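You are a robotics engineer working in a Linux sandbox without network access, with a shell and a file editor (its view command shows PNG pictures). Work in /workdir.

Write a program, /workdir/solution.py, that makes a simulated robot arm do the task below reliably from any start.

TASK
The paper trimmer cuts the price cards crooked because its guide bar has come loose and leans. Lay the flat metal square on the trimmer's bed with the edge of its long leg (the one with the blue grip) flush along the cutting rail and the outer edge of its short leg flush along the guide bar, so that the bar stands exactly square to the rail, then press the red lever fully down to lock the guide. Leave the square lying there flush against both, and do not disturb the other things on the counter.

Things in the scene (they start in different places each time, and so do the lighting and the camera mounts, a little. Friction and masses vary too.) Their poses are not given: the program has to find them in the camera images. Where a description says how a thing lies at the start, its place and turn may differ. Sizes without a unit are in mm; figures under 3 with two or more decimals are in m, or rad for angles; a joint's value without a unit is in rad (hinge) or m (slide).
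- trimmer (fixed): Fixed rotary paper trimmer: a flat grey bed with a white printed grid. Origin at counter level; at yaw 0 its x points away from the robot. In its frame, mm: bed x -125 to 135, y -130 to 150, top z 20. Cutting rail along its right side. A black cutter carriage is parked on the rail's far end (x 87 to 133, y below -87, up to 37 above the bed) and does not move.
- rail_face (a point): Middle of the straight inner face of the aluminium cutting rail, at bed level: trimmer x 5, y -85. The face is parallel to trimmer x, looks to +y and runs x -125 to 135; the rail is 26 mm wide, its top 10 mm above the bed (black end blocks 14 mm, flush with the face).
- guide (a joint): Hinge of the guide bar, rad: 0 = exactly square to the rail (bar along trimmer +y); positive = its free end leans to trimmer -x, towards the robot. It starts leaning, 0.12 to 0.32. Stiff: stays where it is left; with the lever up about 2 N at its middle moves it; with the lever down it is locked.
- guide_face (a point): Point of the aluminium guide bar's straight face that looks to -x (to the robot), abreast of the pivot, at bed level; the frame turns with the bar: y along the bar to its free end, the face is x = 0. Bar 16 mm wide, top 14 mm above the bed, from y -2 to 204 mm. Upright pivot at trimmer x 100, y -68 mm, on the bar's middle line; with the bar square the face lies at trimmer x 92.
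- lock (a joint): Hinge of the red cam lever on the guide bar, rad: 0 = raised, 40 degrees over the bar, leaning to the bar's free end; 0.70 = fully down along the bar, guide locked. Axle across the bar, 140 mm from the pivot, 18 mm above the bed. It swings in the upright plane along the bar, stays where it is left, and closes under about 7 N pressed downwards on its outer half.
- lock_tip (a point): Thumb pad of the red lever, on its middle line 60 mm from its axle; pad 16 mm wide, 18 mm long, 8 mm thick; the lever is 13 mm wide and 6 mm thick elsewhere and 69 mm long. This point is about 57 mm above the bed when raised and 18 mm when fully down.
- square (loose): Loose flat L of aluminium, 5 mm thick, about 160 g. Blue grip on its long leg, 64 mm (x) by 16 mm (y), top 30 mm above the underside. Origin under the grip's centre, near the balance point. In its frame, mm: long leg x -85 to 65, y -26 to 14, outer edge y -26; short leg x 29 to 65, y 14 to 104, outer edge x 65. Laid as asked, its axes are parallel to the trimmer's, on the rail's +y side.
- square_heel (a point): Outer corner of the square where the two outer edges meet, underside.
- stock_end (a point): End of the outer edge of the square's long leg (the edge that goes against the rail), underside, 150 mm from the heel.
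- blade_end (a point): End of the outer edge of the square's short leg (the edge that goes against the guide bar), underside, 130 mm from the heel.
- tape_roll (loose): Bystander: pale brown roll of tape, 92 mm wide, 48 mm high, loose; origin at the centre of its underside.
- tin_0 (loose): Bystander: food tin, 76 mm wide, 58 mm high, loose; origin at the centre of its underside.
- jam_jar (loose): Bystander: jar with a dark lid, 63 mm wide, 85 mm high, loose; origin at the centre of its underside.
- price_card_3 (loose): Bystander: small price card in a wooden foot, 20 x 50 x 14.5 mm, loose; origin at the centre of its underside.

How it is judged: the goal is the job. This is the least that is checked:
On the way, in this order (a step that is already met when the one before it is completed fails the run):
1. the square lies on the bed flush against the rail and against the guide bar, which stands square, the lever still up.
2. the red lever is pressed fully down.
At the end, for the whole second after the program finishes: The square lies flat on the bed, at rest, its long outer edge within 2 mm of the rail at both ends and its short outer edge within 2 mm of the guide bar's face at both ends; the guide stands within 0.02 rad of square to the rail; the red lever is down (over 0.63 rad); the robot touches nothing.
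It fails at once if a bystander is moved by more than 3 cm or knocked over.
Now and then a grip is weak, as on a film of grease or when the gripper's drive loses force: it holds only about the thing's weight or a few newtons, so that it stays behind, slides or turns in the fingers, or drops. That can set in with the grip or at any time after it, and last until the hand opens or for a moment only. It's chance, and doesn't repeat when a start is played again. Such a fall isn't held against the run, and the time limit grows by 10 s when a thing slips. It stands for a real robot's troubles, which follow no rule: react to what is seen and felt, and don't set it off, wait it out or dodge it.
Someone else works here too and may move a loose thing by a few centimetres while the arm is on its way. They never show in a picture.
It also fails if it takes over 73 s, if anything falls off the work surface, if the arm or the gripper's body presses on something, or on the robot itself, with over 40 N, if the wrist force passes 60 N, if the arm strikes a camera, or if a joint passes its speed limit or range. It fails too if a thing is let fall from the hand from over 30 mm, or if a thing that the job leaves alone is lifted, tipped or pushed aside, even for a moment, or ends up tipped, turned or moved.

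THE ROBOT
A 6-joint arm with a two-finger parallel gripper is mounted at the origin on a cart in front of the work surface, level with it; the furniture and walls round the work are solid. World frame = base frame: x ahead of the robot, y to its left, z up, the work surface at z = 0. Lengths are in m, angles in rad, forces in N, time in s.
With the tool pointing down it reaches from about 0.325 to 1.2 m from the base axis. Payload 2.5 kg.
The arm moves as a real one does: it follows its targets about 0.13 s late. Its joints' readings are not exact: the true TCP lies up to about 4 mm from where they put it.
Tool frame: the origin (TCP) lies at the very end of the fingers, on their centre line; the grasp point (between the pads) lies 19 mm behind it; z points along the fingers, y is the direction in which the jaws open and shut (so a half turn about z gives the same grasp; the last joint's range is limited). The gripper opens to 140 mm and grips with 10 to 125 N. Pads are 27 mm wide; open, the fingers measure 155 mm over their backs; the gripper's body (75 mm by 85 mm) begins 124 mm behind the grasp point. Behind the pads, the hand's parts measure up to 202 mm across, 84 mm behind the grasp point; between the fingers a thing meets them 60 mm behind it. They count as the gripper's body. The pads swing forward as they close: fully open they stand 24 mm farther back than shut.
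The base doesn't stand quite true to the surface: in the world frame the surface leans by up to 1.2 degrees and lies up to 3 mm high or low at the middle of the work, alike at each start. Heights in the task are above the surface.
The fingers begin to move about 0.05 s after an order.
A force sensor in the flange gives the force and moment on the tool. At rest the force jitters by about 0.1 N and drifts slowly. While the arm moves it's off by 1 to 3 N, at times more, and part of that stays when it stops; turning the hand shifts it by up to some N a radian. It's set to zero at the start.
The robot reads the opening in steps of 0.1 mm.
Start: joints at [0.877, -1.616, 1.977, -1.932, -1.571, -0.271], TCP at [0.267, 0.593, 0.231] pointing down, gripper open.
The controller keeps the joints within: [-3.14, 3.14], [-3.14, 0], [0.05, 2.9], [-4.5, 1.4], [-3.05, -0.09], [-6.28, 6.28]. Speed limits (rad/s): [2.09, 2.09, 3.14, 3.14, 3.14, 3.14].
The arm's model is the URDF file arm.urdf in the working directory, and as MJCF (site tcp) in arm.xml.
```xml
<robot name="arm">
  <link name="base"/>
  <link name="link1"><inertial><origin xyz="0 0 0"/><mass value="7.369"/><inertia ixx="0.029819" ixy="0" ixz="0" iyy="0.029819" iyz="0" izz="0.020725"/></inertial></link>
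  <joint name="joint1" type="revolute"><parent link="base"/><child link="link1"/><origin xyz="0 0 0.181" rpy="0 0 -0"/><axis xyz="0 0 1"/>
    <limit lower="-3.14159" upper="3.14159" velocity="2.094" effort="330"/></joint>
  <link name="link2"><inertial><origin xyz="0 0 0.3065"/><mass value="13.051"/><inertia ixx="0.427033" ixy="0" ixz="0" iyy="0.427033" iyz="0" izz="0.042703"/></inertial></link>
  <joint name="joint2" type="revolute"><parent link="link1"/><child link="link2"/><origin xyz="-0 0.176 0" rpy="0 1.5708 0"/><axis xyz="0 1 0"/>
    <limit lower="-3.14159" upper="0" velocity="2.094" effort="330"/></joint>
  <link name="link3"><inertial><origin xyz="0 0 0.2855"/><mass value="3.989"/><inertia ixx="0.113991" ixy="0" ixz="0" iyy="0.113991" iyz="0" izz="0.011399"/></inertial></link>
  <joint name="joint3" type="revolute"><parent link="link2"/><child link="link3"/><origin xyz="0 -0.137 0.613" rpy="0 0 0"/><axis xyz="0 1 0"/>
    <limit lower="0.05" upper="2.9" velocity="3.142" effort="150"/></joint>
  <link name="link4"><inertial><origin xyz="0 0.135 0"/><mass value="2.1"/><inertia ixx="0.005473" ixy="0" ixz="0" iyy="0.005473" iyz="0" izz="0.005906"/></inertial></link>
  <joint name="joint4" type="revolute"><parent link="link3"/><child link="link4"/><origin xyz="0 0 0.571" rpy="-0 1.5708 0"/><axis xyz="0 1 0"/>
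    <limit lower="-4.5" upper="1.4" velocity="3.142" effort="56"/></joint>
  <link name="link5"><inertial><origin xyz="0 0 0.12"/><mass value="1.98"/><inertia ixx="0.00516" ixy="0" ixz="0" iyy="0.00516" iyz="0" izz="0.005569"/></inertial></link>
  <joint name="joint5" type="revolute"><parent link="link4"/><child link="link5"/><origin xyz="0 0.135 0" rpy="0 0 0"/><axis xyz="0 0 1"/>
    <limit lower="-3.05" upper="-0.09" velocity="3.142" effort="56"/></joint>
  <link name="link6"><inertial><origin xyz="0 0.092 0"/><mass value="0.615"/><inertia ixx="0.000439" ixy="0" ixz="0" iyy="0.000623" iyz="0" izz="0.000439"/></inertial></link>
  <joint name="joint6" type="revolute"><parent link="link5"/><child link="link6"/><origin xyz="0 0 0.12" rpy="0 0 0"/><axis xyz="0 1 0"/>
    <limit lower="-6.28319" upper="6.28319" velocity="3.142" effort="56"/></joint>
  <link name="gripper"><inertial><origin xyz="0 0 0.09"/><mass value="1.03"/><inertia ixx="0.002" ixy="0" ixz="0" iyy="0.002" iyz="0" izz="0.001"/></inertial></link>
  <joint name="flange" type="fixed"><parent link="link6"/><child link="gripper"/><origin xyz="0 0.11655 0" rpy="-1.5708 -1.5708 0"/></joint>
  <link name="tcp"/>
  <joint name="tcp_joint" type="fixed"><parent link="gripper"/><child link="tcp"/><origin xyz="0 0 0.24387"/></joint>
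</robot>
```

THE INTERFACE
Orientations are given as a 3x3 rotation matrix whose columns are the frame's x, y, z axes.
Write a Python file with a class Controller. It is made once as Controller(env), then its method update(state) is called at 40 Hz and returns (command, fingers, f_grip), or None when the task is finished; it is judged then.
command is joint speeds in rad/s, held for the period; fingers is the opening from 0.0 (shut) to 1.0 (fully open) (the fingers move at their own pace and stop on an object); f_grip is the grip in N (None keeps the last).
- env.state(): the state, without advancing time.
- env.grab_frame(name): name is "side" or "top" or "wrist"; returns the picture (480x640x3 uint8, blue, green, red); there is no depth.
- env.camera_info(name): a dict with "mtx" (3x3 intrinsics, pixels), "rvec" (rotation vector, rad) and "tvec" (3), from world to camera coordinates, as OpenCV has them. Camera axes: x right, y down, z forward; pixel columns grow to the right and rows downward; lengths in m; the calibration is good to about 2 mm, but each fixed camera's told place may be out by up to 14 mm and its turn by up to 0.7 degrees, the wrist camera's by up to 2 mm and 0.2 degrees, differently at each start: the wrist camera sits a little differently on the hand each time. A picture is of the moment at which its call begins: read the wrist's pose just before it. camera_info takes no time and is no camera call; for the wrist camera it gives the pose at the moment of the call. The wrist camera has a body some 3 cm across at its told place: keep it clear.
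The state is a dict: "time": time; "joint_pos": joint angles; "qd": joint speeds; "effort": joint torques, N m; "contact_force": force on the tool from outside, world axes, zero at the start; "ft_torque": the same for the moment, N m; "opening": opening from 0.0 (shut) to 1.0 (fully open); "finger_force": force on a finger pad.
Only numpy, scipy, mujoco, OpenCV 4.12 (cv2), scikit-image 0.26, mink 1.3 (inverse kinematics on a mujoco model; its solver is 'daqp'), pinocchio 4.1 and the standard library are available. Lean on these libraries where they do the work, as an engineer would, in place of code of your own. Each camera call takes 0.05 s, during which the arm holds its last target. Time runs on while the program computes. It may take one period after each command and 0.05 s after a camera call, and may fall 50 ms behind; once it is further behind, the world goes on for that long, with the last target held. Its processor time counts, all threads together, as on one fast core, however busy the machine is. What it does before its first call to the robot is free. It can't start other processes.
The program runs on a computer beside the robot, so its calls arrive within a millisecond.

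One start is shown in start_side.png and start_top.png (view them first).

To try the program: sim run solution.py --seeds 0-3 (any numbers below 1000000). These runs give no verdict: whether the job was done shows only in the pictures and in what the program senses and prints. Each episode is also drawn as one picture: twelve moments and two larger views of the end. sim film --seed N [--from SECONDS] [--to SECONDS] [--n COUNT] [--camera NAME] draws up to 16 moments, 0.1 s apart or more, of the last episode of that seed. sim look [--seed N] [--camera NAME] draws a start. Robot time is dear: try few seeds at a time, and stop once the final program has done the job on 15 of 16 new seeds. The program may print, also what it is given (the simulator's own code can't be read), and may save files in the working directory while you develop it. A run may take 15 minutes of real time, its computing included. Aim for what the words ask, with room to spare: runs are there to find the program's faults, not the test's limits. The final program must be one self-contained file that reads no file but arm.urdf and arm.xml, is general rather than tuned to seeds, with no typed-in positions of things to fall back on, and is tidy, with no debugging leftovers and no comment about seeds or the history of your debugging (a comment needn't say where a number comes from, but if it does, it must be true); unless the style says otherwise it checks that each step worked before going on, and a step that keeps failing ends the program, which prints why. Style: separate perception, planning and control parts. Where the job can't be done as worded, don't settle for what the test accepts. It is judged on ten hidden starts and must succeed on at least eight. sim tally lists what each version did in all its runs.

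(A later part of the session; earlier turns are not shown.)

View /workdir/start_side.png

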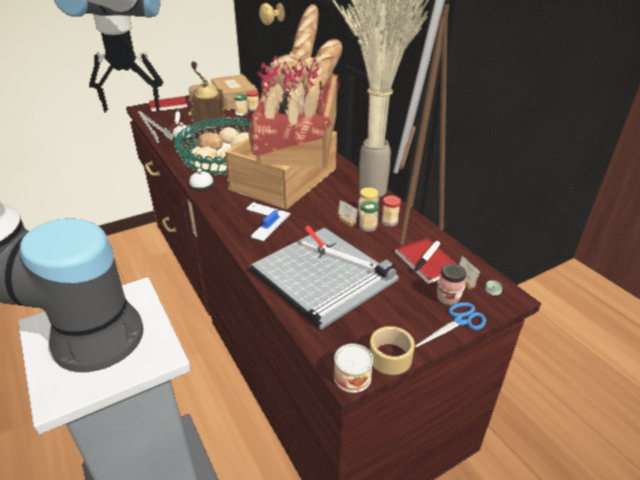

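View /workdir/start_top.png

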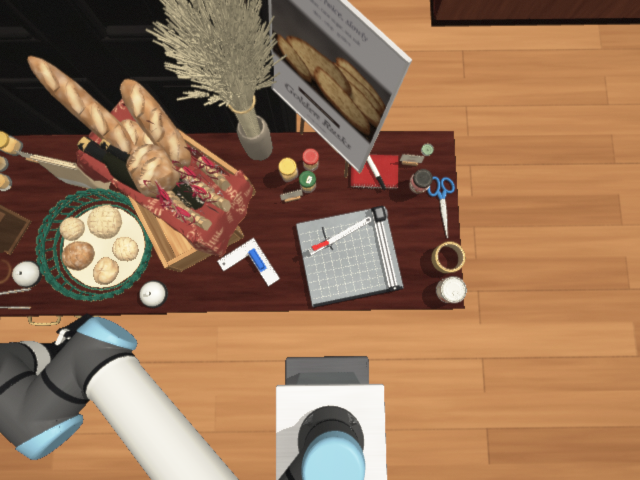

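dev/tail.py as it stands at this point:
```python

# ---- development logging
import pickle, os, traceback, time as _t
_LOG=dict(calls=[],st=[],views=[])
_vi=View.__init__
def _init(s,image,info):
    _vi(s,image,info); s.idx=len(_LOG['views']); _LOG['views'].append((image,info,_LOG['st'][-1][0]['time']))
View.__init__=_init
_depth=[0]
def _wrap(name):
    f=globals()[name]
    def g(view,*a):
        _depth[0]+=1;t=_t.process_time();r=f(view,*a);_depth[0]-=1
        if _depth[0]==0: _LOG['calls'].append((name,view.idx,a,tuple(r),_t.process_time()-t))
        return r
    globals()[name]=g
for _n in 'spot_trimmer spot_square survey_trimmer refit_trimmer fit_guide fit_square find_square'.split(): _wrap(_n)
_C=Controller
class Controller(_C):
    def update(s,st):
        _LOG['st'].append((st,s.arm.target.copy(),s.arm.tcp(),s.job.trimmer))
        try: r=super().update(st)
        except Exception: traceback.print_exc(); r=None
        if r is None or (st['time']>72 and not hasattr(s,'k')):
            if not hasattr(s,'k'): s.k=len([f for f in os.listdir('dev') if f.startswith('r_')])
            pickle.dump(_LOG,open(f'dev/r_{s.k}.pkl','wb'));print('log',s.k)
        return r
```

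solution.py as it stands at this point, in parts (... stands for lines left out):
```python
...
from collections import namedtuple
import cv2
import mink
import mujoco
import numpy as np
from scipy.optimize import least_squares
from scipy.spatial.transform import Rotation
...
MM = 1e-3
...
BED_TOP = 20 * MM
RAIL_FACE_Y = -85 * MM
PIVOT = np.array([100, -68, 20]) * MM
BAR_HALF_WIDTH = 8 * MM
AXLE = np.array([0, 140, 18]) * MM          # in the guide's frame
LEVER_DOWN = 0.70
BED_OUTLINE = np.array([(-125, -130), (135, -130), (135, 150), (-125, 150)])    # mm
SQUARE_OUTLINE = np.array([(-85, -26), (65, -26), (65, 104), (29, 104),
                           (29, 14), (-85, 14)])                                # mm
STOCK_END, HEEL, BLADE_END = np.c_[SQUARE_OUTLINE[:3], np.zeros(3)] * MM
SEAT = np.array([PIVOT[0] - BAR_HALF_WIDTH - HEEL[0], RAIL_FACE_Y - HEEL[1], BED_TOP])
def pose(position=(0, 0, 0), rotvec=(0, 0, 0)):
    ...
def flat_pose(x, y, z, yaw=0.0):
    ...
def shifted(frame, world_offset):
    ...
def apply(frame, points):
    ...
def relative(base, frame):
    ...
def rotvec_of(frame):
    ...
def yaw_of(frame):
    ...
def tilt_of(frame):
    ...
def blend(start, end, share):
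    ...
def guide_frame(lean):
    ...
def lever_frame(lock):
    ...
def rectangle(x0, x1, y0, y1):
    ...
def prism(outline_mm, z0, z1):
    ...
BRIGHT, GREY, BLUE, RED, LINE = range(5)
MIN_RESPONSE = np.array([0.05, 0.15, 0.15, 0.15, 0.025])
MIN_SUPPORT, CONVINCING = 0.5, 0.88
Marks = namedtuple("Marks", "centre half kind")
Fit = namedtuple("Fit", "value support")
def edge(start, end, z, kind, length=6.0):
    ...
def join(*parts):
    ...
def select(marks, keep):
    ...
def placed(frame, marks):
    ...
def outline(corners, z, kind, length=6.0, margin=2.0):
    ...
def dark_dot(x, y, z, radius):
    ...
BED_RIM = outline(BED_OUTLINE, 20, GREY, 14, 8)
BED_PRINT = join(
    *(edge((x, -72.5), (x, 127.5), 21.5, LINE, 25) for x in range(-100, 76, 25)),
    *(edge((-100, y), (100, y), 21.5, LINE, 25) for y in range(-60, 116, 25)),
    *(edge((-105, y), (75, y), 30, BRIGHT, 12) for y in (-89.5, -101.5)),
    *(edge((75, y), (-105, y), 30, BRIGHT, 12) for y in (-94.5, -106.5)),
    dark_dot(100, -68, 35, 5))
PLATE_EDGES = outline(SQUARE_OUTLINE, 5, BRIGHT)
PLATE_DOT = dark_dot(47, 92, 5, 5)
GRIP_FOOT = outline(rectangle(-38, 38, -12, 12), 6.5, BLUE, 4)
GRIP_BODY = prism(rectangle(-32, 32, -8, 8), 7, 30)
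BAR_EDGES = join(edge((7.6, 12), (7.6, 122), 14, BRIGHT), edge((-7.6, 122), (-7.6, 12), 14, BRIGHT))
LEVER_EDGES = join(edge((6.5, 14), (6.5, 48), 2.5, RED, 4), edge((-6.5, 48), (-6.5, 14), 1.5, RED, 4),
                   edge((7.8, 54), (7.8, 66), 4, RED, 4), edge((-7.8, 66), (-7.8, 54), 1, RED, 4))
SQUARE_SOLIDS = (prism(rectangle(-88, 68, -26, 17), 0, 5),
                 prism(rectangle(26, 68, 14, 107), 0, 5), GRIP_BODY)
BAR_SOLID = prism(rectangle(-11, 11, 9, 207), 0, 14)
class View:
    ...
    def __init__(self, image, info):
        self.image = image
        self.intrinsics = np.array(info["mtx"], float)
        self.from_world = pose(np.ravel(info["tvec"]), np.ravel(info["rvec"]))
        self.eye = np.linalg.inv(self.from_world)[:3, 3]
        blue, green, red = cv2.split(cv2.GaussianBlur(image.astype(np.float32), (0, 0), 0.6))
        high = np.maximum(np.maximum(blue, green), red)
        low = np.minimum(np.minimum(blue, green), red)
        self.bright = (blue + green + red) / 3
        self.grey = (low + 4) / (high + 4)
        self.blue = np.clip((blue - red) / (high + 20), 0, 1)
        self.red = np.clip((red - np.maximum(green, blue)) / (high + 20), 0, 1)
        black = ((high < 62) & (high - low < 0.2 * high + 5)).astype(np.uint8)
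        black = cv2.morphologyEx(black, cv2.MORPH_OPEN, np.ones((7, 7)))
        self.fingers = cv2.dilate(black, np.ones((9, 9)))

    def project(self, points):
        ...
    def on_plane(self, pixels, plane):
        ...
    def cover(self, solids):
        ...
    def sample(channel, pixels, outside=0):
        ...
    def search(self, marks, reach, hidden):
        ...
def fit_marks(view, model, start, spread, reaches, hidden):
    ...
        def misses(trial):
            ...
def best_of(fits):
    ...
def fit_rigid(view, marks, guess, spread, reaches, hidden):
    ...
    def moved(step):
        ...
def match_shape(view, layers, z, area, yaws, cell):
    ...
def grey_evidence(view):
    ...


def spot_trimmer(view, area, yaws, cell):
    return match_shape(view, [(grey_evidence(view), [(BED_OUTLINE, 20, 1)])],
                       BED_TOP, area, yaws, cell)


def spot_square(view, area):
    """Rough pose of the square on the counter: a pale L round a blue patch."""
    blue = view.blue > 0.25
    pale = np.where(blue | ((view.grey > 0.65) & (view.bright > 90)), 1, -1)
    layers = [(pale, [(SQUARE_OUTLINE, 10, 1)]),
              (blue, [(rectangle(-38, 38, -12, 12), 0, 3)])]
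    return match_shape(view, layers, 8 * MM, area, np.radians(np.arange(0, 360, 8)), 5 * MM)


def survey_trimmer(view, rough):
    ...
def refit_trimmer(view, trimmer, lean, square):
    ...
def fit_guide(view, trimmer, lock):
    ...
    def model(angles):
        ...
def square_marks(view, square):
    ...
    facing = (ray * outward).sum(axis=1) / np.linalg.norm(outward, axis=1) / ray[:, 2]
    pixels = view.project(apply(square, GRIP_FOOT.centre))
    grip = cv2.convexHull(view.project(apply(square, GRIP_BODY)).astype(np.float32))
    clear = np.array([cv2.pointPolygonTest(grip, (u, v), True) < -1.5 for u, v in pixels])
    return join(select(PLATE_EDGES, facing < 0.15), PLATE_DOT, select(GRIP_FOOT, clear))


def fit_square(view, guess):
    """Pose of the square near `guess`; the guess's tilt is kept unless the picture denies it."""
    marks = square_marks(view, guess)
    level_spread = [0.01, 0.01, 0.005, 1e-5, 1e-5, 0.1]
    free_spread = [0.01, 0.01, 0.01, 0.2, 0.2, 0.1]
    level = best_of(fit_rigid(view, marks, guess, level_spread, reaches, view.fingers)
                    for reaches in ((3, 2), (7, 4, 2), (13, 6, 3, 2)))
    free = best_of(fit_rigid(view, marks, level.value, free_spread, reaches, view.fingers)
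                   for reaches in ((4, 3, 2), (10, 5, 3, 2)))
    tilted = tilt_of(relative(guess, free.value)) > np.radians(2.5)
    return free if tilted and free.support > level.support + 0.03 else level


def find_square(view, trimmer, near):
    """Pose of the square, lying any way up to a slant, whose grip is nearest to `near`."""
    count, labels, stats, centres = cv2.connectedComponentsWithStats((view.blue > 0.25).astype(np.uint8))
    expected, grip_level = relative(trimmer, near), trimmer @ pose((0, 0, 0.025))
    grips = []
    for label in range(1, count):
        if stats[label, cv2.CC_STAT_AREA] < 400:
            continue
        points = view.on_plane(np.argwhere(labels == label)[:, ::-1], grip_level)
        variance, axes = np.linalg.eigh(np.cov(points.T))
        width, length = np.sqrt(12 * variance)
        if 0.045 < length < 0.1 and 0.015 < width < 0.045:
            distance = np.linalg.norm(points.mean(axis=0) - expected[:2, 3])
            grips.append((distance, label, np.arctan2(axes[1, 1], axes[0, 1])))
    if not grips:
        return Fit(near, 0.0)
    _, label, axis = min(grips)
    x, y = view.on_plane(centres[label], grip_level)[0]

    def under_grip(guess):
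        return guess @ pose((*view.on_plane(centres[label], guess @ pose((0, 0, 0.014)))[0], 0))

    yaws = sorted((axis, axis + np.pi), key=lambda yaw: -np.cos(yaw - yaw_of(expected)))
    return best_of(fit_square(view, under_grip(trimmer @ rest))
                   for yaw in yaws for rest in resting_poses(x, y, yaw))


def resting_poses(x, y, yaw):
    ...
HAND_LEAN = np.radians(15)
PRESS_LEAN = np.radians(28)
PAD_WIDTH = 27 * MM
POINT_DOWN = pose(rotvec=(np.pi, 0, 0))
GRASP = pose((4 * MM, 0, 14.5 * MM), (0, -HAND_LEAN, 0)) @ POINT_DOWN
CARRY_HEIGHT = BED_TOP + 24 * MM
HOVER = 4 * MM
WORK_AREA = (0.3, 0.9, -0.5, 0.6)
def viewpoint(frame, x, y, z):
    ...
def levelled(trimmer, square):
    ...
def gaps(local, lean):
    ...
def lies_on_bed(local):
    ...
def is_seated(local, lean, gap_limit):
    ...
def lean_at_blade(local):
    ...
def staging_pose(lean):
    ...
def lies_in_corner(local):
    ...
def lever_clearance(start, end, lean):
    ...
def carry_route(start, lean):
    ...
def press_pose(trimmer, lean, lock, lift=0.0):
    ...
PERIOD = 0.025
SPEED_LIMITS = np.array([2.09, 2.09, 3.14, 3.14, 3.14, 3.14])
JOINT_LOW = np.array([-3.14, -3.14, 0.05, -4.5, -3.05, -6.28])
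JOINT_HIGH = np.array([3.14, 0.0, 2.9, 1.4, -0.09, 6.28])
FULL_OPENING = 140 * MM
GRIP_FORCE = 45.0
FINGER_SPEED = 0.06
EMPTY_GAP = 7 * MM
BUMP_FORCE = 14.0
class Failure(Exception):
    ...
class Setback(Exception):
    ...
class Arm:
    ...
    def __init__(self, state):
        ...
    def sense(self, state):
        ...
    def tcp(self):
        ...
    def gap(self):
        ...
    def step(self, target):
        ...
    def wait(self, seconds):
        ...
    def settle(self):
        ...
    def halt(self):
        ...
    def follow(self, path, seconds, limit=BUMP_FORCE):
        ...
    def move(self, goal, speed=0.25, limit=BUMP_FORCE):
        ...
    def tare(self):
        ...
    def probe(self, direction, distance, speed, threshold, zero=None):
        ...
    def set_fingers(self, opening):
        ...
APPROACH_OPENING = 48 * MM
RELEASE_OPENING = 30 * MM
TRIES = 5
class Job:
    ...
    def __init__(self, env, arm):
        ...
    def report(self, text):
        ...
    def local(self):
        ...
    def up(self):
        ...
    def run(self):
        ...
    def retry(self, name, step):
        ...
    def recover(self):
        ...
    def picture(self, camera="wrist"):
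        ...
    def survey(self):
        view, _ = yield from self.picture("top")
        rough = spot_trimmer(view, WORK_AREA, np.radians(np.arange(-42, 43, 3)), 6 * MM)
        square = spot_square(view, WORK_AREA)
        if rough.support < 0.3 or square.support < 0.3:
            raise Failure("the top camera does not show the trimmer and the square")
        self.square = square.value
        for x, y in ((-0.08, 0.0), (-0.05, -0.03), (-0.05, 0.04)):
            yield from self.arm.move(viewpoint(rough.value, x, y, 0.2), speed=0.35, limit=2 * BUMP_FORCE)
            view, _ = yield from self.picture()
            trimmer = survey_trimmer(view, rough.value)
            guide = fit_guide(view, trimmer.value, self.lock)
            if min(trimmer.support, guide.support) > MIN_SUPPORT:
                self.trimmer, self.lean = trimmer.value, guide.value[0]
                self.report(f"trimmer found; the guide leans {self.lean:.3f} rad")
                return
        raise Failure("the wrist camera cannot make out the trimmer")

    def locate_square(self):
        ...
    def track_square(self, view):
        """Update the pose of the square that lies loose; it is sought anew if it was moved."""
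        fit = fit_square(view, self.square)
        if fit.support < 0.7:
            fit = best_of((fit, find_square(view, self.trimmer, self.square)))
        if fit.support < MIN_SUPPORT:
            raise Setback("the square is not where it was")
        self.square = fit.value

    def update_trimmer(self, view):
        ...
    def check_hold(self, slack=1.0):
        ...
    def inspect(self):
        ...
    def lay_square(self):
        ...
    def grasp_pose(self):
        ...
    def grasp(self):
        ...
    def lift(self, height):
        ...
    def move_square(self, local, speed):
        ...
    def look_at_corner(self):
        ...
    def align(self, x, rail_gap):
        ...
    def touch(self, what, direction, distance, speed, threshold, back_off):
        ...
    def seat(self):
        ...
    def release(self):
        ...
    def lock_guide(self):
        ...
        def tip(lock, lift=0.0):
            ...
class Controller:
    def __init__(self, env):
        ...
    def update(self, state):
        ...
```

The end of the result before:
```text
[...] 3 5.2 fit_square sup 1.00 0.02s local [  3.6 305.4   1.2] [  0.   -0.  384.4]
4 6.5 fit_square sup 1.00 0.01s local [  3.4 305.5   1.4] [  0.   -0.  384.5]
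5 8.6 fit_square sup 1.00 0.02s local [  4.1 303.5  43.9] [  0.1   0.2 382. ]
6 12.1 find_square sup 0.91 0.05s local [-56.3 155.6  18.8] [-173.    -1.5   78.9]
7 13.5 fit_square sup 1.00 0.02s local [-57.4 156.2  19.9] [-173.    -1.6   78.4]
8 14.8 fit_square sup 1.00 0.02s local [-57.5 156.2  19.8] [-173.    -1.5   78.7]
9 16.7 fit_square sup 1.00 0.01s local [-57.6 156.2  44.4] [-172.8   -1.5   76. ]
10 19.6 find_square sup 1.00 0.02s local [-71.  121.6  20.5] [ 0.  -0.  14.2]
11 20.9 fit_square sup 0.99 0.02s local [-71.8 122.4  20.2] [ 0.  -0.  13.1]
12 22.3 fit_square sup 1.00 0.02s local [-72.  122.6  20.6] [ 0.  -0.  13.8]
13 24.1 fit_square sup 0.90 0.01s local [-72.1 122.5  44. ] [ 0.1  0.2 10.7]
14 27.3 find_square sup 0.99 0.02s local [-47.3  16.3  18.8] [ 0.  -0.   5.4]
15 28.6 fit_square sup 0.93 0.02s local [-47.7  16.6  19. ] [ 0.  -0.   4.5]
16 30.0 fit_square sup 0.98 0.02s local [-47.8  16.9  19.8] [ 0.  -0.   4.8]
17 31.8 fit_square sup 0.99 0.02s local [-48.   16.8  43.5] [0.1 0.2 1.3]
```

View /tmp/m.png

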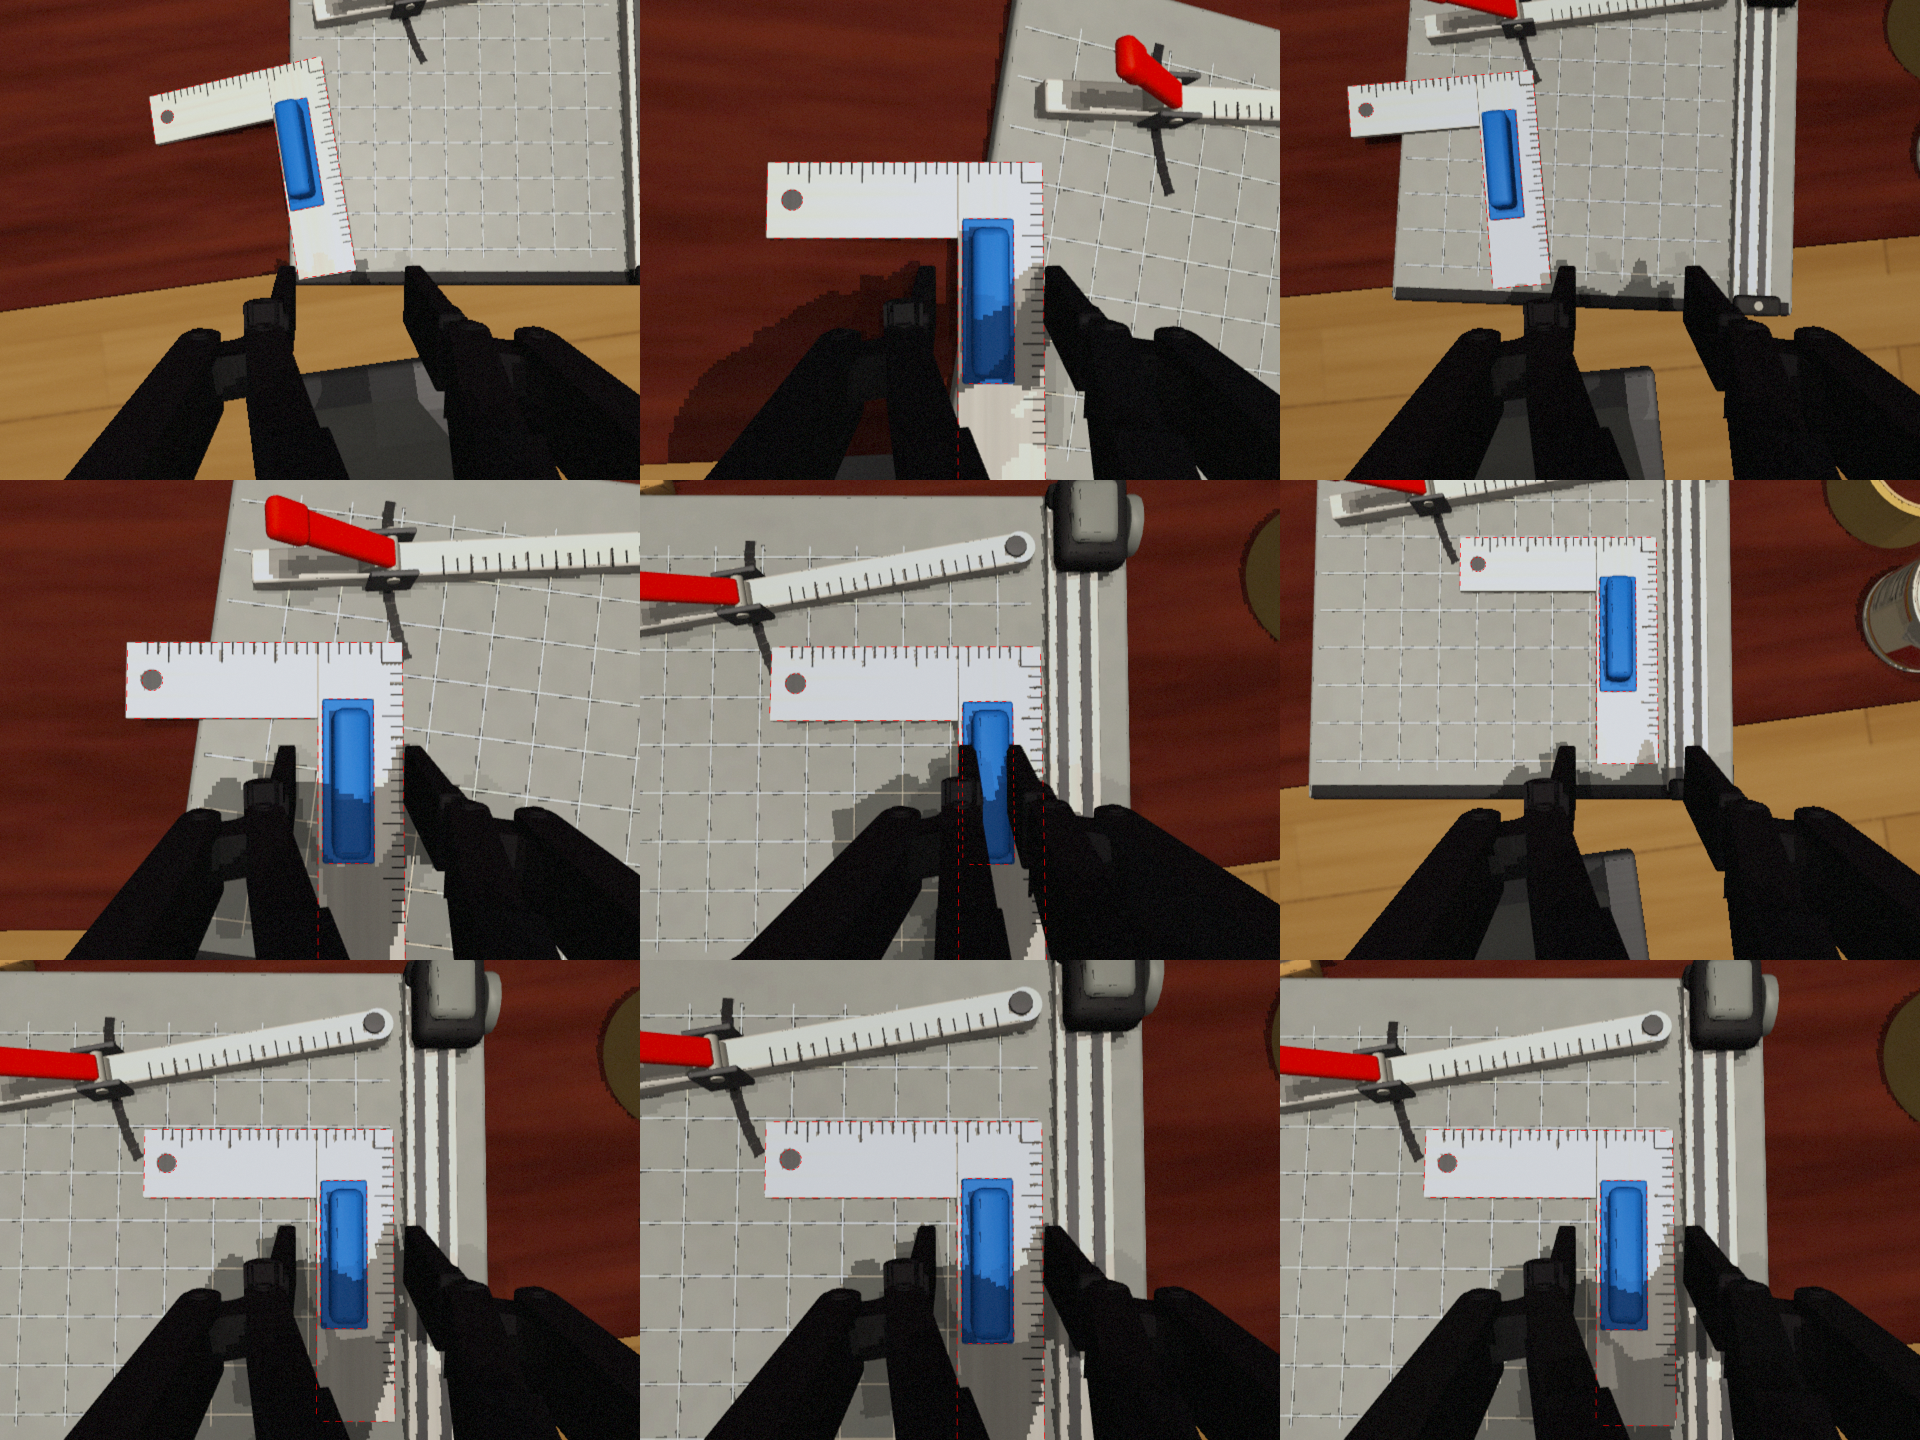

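```bash
cd /workdir; cat > dev/sq.py <<'E'
import sys,pickle;sys.path.insert(0,'.')
from solution import *
np.set_printoptions(precision=1,suppress=True,linewidth=170)
out=[]
for k,j in ((9,18),(9,19),(7,19),(5,8)):
  L=pickle.load(open(f'dev/r_{k}.pkl','rb'))
  for n,i,a,(val,sup),dt in L['calls']:
    if i==j and n in('fit_square','find_square'):
        v=View(*L['views'][i][:2]);g=a[0] if n=='fit_square' else levelled(a[0],val);m=square_marks(v,g)
        fs=[fit_rigid(v,m,g,[0.01, 0.01, 0.005, 1e-5, 1e-5, 0.1],r,v.fingers) for r in ((3, 2), (7, 4, 2), (13, 6, 3, 2))]
        print(k,j,[(round(f.support,2),relative(g,f.value)[:3,3]*1e3) for f in fs]);f=fs[0]
        pm=placed(f.value,m);s,fo,px,N=v.search(pm,3,v.fingers);c=v.project(pm.centre)
        im=cv2.resize(v.image,None,fx=3,fy=3,interpolation=cv2.INTER_CUBIC)
        for a_,b,p,q in zip(s,fo,px,c):
            if a_:
                cv2.circle(im,tuple((q*3+1.5).astype(int)),2,(0,255,0) if b and np.linalg.norm(p-q)<1 else (0,0,255),-1)
                if b and np.linalg.norm(p-q)>=1:cv2.circle(im,tuple((p*3+1.5).astype(int)),2,(255,0,255),-1)
        y=int(c[:,1].min()*3)-30;out.append(cv2.copyMakeBorder(im,0,400,0,0,0)[y:y+800,330:1280])
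cv2.imwrite('/tmp/m.png',np.vstack([np.hstack(out[:2]),np.hstack(out[2:])]))
E
python3 dev/sq.py
```

View /tmp/m.png

```text
9 18 [(np.float64(0.75), array([ 0.4, -0.4,  0.2])), (np.float64(0.75), array([ 0.4, -0.4,  0.2])), (np.float64(0.71), array([-0.5, -2.7,  6.7]))]
9 19 [(np.float64(0.98), array([-0.4,  0.1,  2.9])), (np.float64(0.99), array([-0.4,  0.1,  2.9])), (np.float64(0.98), array([-0.4,  0.1,  2.9]))]
7 19 [(np.float64(0.96), array([ 0. ,  0. , -0.2])), (np.float64(0.96), array([-0. ,  0. , -0.2])), (np.float64(0.96), array([-0. ,  0. , -0.2]))]
5 8 [(np.float64(0.53), array([ 0.1,  0.6, -0.4])), (np.float64(0.83), array([ 0.1, -1.7, -0.1])), (np.float64(0.83), array([ 0.1, -1.7, -0.1]))]
```

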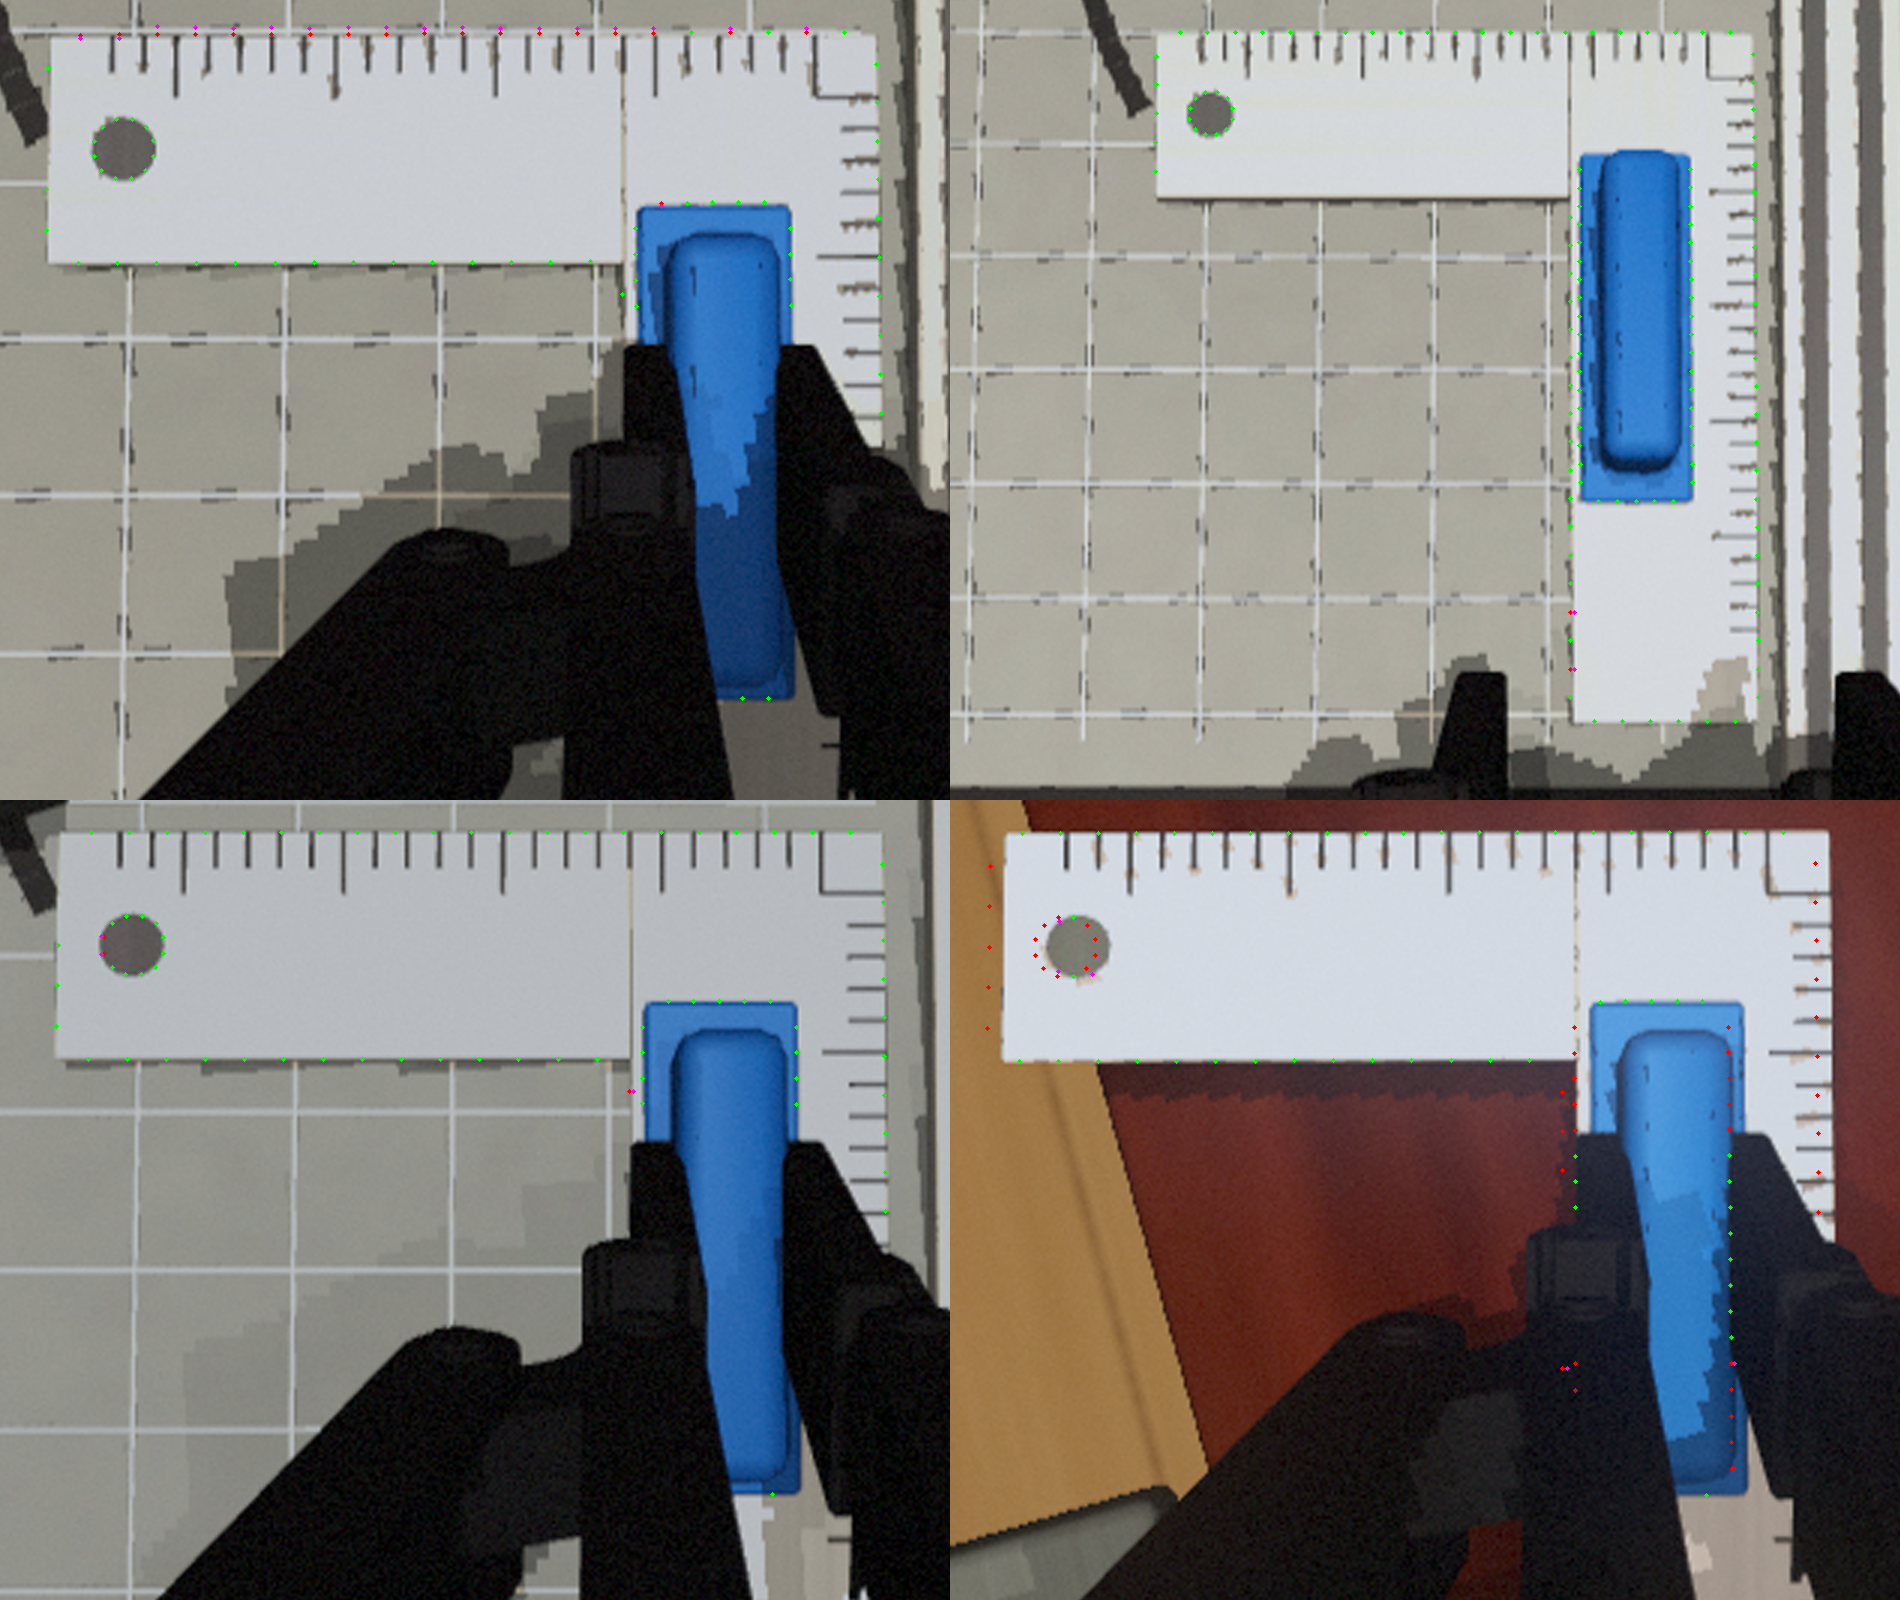

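```bash
cd /workdir; python3 - <<'E'
s=open('solution.py').read()
def rep(a,b):
    global s
    assert s.count(a)==1,a
    s=s.replace(a,b)
rep("(high < 62) & (high - low < 0.2 * high + 5)","(high < 62) & (red - low < 0.2 * high + 5)")
a=s.index('def fit_square(');b=s.index('def find_square(')
s=s[:a]+'''def fit_square(view, guess, margin=0.12):
    """Pose of the square near `guess`.

    One picture tells tilt poorly, so the guess's tilt is kept unless another
    gives a convincing fit whose support is better by `margin`.
    """
    marks = square_marks(view, guess)
    kept_spread = [0.01, 0.01, 0.005, 1e-5, 1e-5, 0.1]
    free_spread = [0.01, 0.01, 0.01, 0.2, 0.2, 0.1]
    kept = best_of(fit_rigid(view, marks, guess, kept_spread, reaches, view.fingers)
                   for reaches in ((3, 2), (7, 4, 2), (13, 6, 3, 2)))
    free = best_of(fit_rigid(view, marks, kept.value, free_spread, reaches, view.fingers)
                   for reaches in ((4, 3, 2), (10, 5, 3, 2)))
    return free if free.support >= max(0.85, kept.support + margin) else kept


def fit_loose_square(view, guess):
    """As fit_square, but a slant, unlike lying flat, is not taken on trust."""
    return fit_square(view, guess, -0.02) if tilt_of(guess) > 0.06 else fit_square(view, guess)


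'''+s[b:]
rep("best_of(fit_square(view, under_grip","best_of(fit_loose_square(view, under_grip")
rep("fit = fit_square(view, self.square)","fit = fit_loose_square(view, self.square)")
rep("TRIES = 5","TRIES = 6")
open('solution.py','w').write(s)
E
sed -i "s/fit_square find_square/fit_square fit_loose_square find_square/" dev/tail.py
cat > dev/replay.py <<'E'
import sys,pickle;sys.path.insert(0,'.')
from solution import *
np.set_printoptions(precision=1,suppress=True,linewidth=170)
n_=0;lo=1
for k in map(int,sys.argv[1:]):
  L=pickle.load(open(f'dev/r_{k}.pkl','rb'))
  for n,i,a,(val,sup),dt in L['calls']:
    if 'square' in n and n!='spot_square':
        v=View(*L['views'][i][:2]);f=globals()[n](v,*a);d=relative(val,f.value);n_+=1;lo=min(lo,f.support)
        if np.linalg.norm(d[:3,3])>1e-3 or np.linalg.norm(rotvec_of(d))>.005 or f.support<.85: print(k,i,n,'%.2f->%.2f'%(sup,f.support),d[:3,3]*1e3,'tilt %.3f->%.3f'%(tilt_of(val),tilt_of(f.value)))
print(n_,lo)
E
python3 dev/replay.py 1 2 3 4 5 6 7 8 9
(cat solution.py dev/tail.py; sed 's/DROPS/.17,.11/' dev/drop.py) > dev/run.py; sim run dev/run.py --seeds 7;(cat solution.py dev/tail.py; sed 's/DROPS/.22,-.03/' dev/drop.py) > dev/run.py; sim run dev/run.py --seeds 9
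```

```text
1 10 fit_square 0.88->0.80 [-0.3  0.3  6.4] tilt 0.160->0.013
7 19 fit_square 1.00->0.96 [ 0.   0.1 -1. ] tilt 0.033->0.016
9 14 fit_square 0.97->0.87 [ 0.2 -0.  -2.2] tilt 0.042->0.016
9 18 fit_square 0.82->0.75 [-0.2  0.3  6.4] tilt 0.191->0.016
9 19 find_square 1.00->0.97 [-0.3  0.1  2.9] tilt 0.053->0.016
146 0.75
seed 7: ran (43.58 s)
  peaks (forces smoothed over 0.04 s; joint_speed as a share of its limit): {'wrist_N': 16.66, 'joint_speed': 0.75}
  printed:
      2.4 s  trimmer found; the guide leans 0.182 rad
    TEST drop at [-0.031  0.168  0.044]
      9.5 s  laying the square: the square slipped out of the fingers
    TEST drop at [-0.032  0.105  0.046]
     17.1 s  laying the square: the square slipped out of the fingers
     34.7 s  gaps [-0.1  0.1 -0.  -0.6] mm, guide 0.005 rad, lever -0.03 rad
     40.1 s  the lever stopped the fingers 1.9 mm above its expected end
     42.2 s  gaps [-0.   0.1 -0.1 -0.1] mm, guide 0.000 rad, lever 0.68 rad
     42.2 s  done: the guide is square and locked
    log 10
seed 7 drawn, picture: /workdir/pics/film_14_7.png
1 run
seed 9: ran (43.55 s)
  peaks (forces smoothed over 0.04 s; joint_speed as a share of its limit): {'wrist_N': 17.88, 'joint_speed': 0.72}; upsets: ['square was moved 22 mm at 3.5 s']
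  printed:
      2.5 s  trimmer found; the guide leans 0.264 rad
    TEST drop at [-0.028  0.218  0.044]
      9.6 s  laying the square: the square slipped out of the fingers
    TEST drop at [-0.032 -0.031  0.044]
     18.7 s  laying the square: the square slipped out of the fingers
     34.7 s  gaps [-0.1  0.2  0.  -0.3] mm, guide 0.004 rad, lever -0.02 rad
     40.1 s  the lever stopped the fingers 1.6 mm above its expected end
     42.2 s  gaps [-0.2  0.2 -0.2  0.2] mm, guide 0.000 rad, lever 0.68 rad
     42.2 s  done: the guide is square and locked
    log 11
seed 9 drawn, picture: /workdir/pics/film_15_9.png
1 run
```

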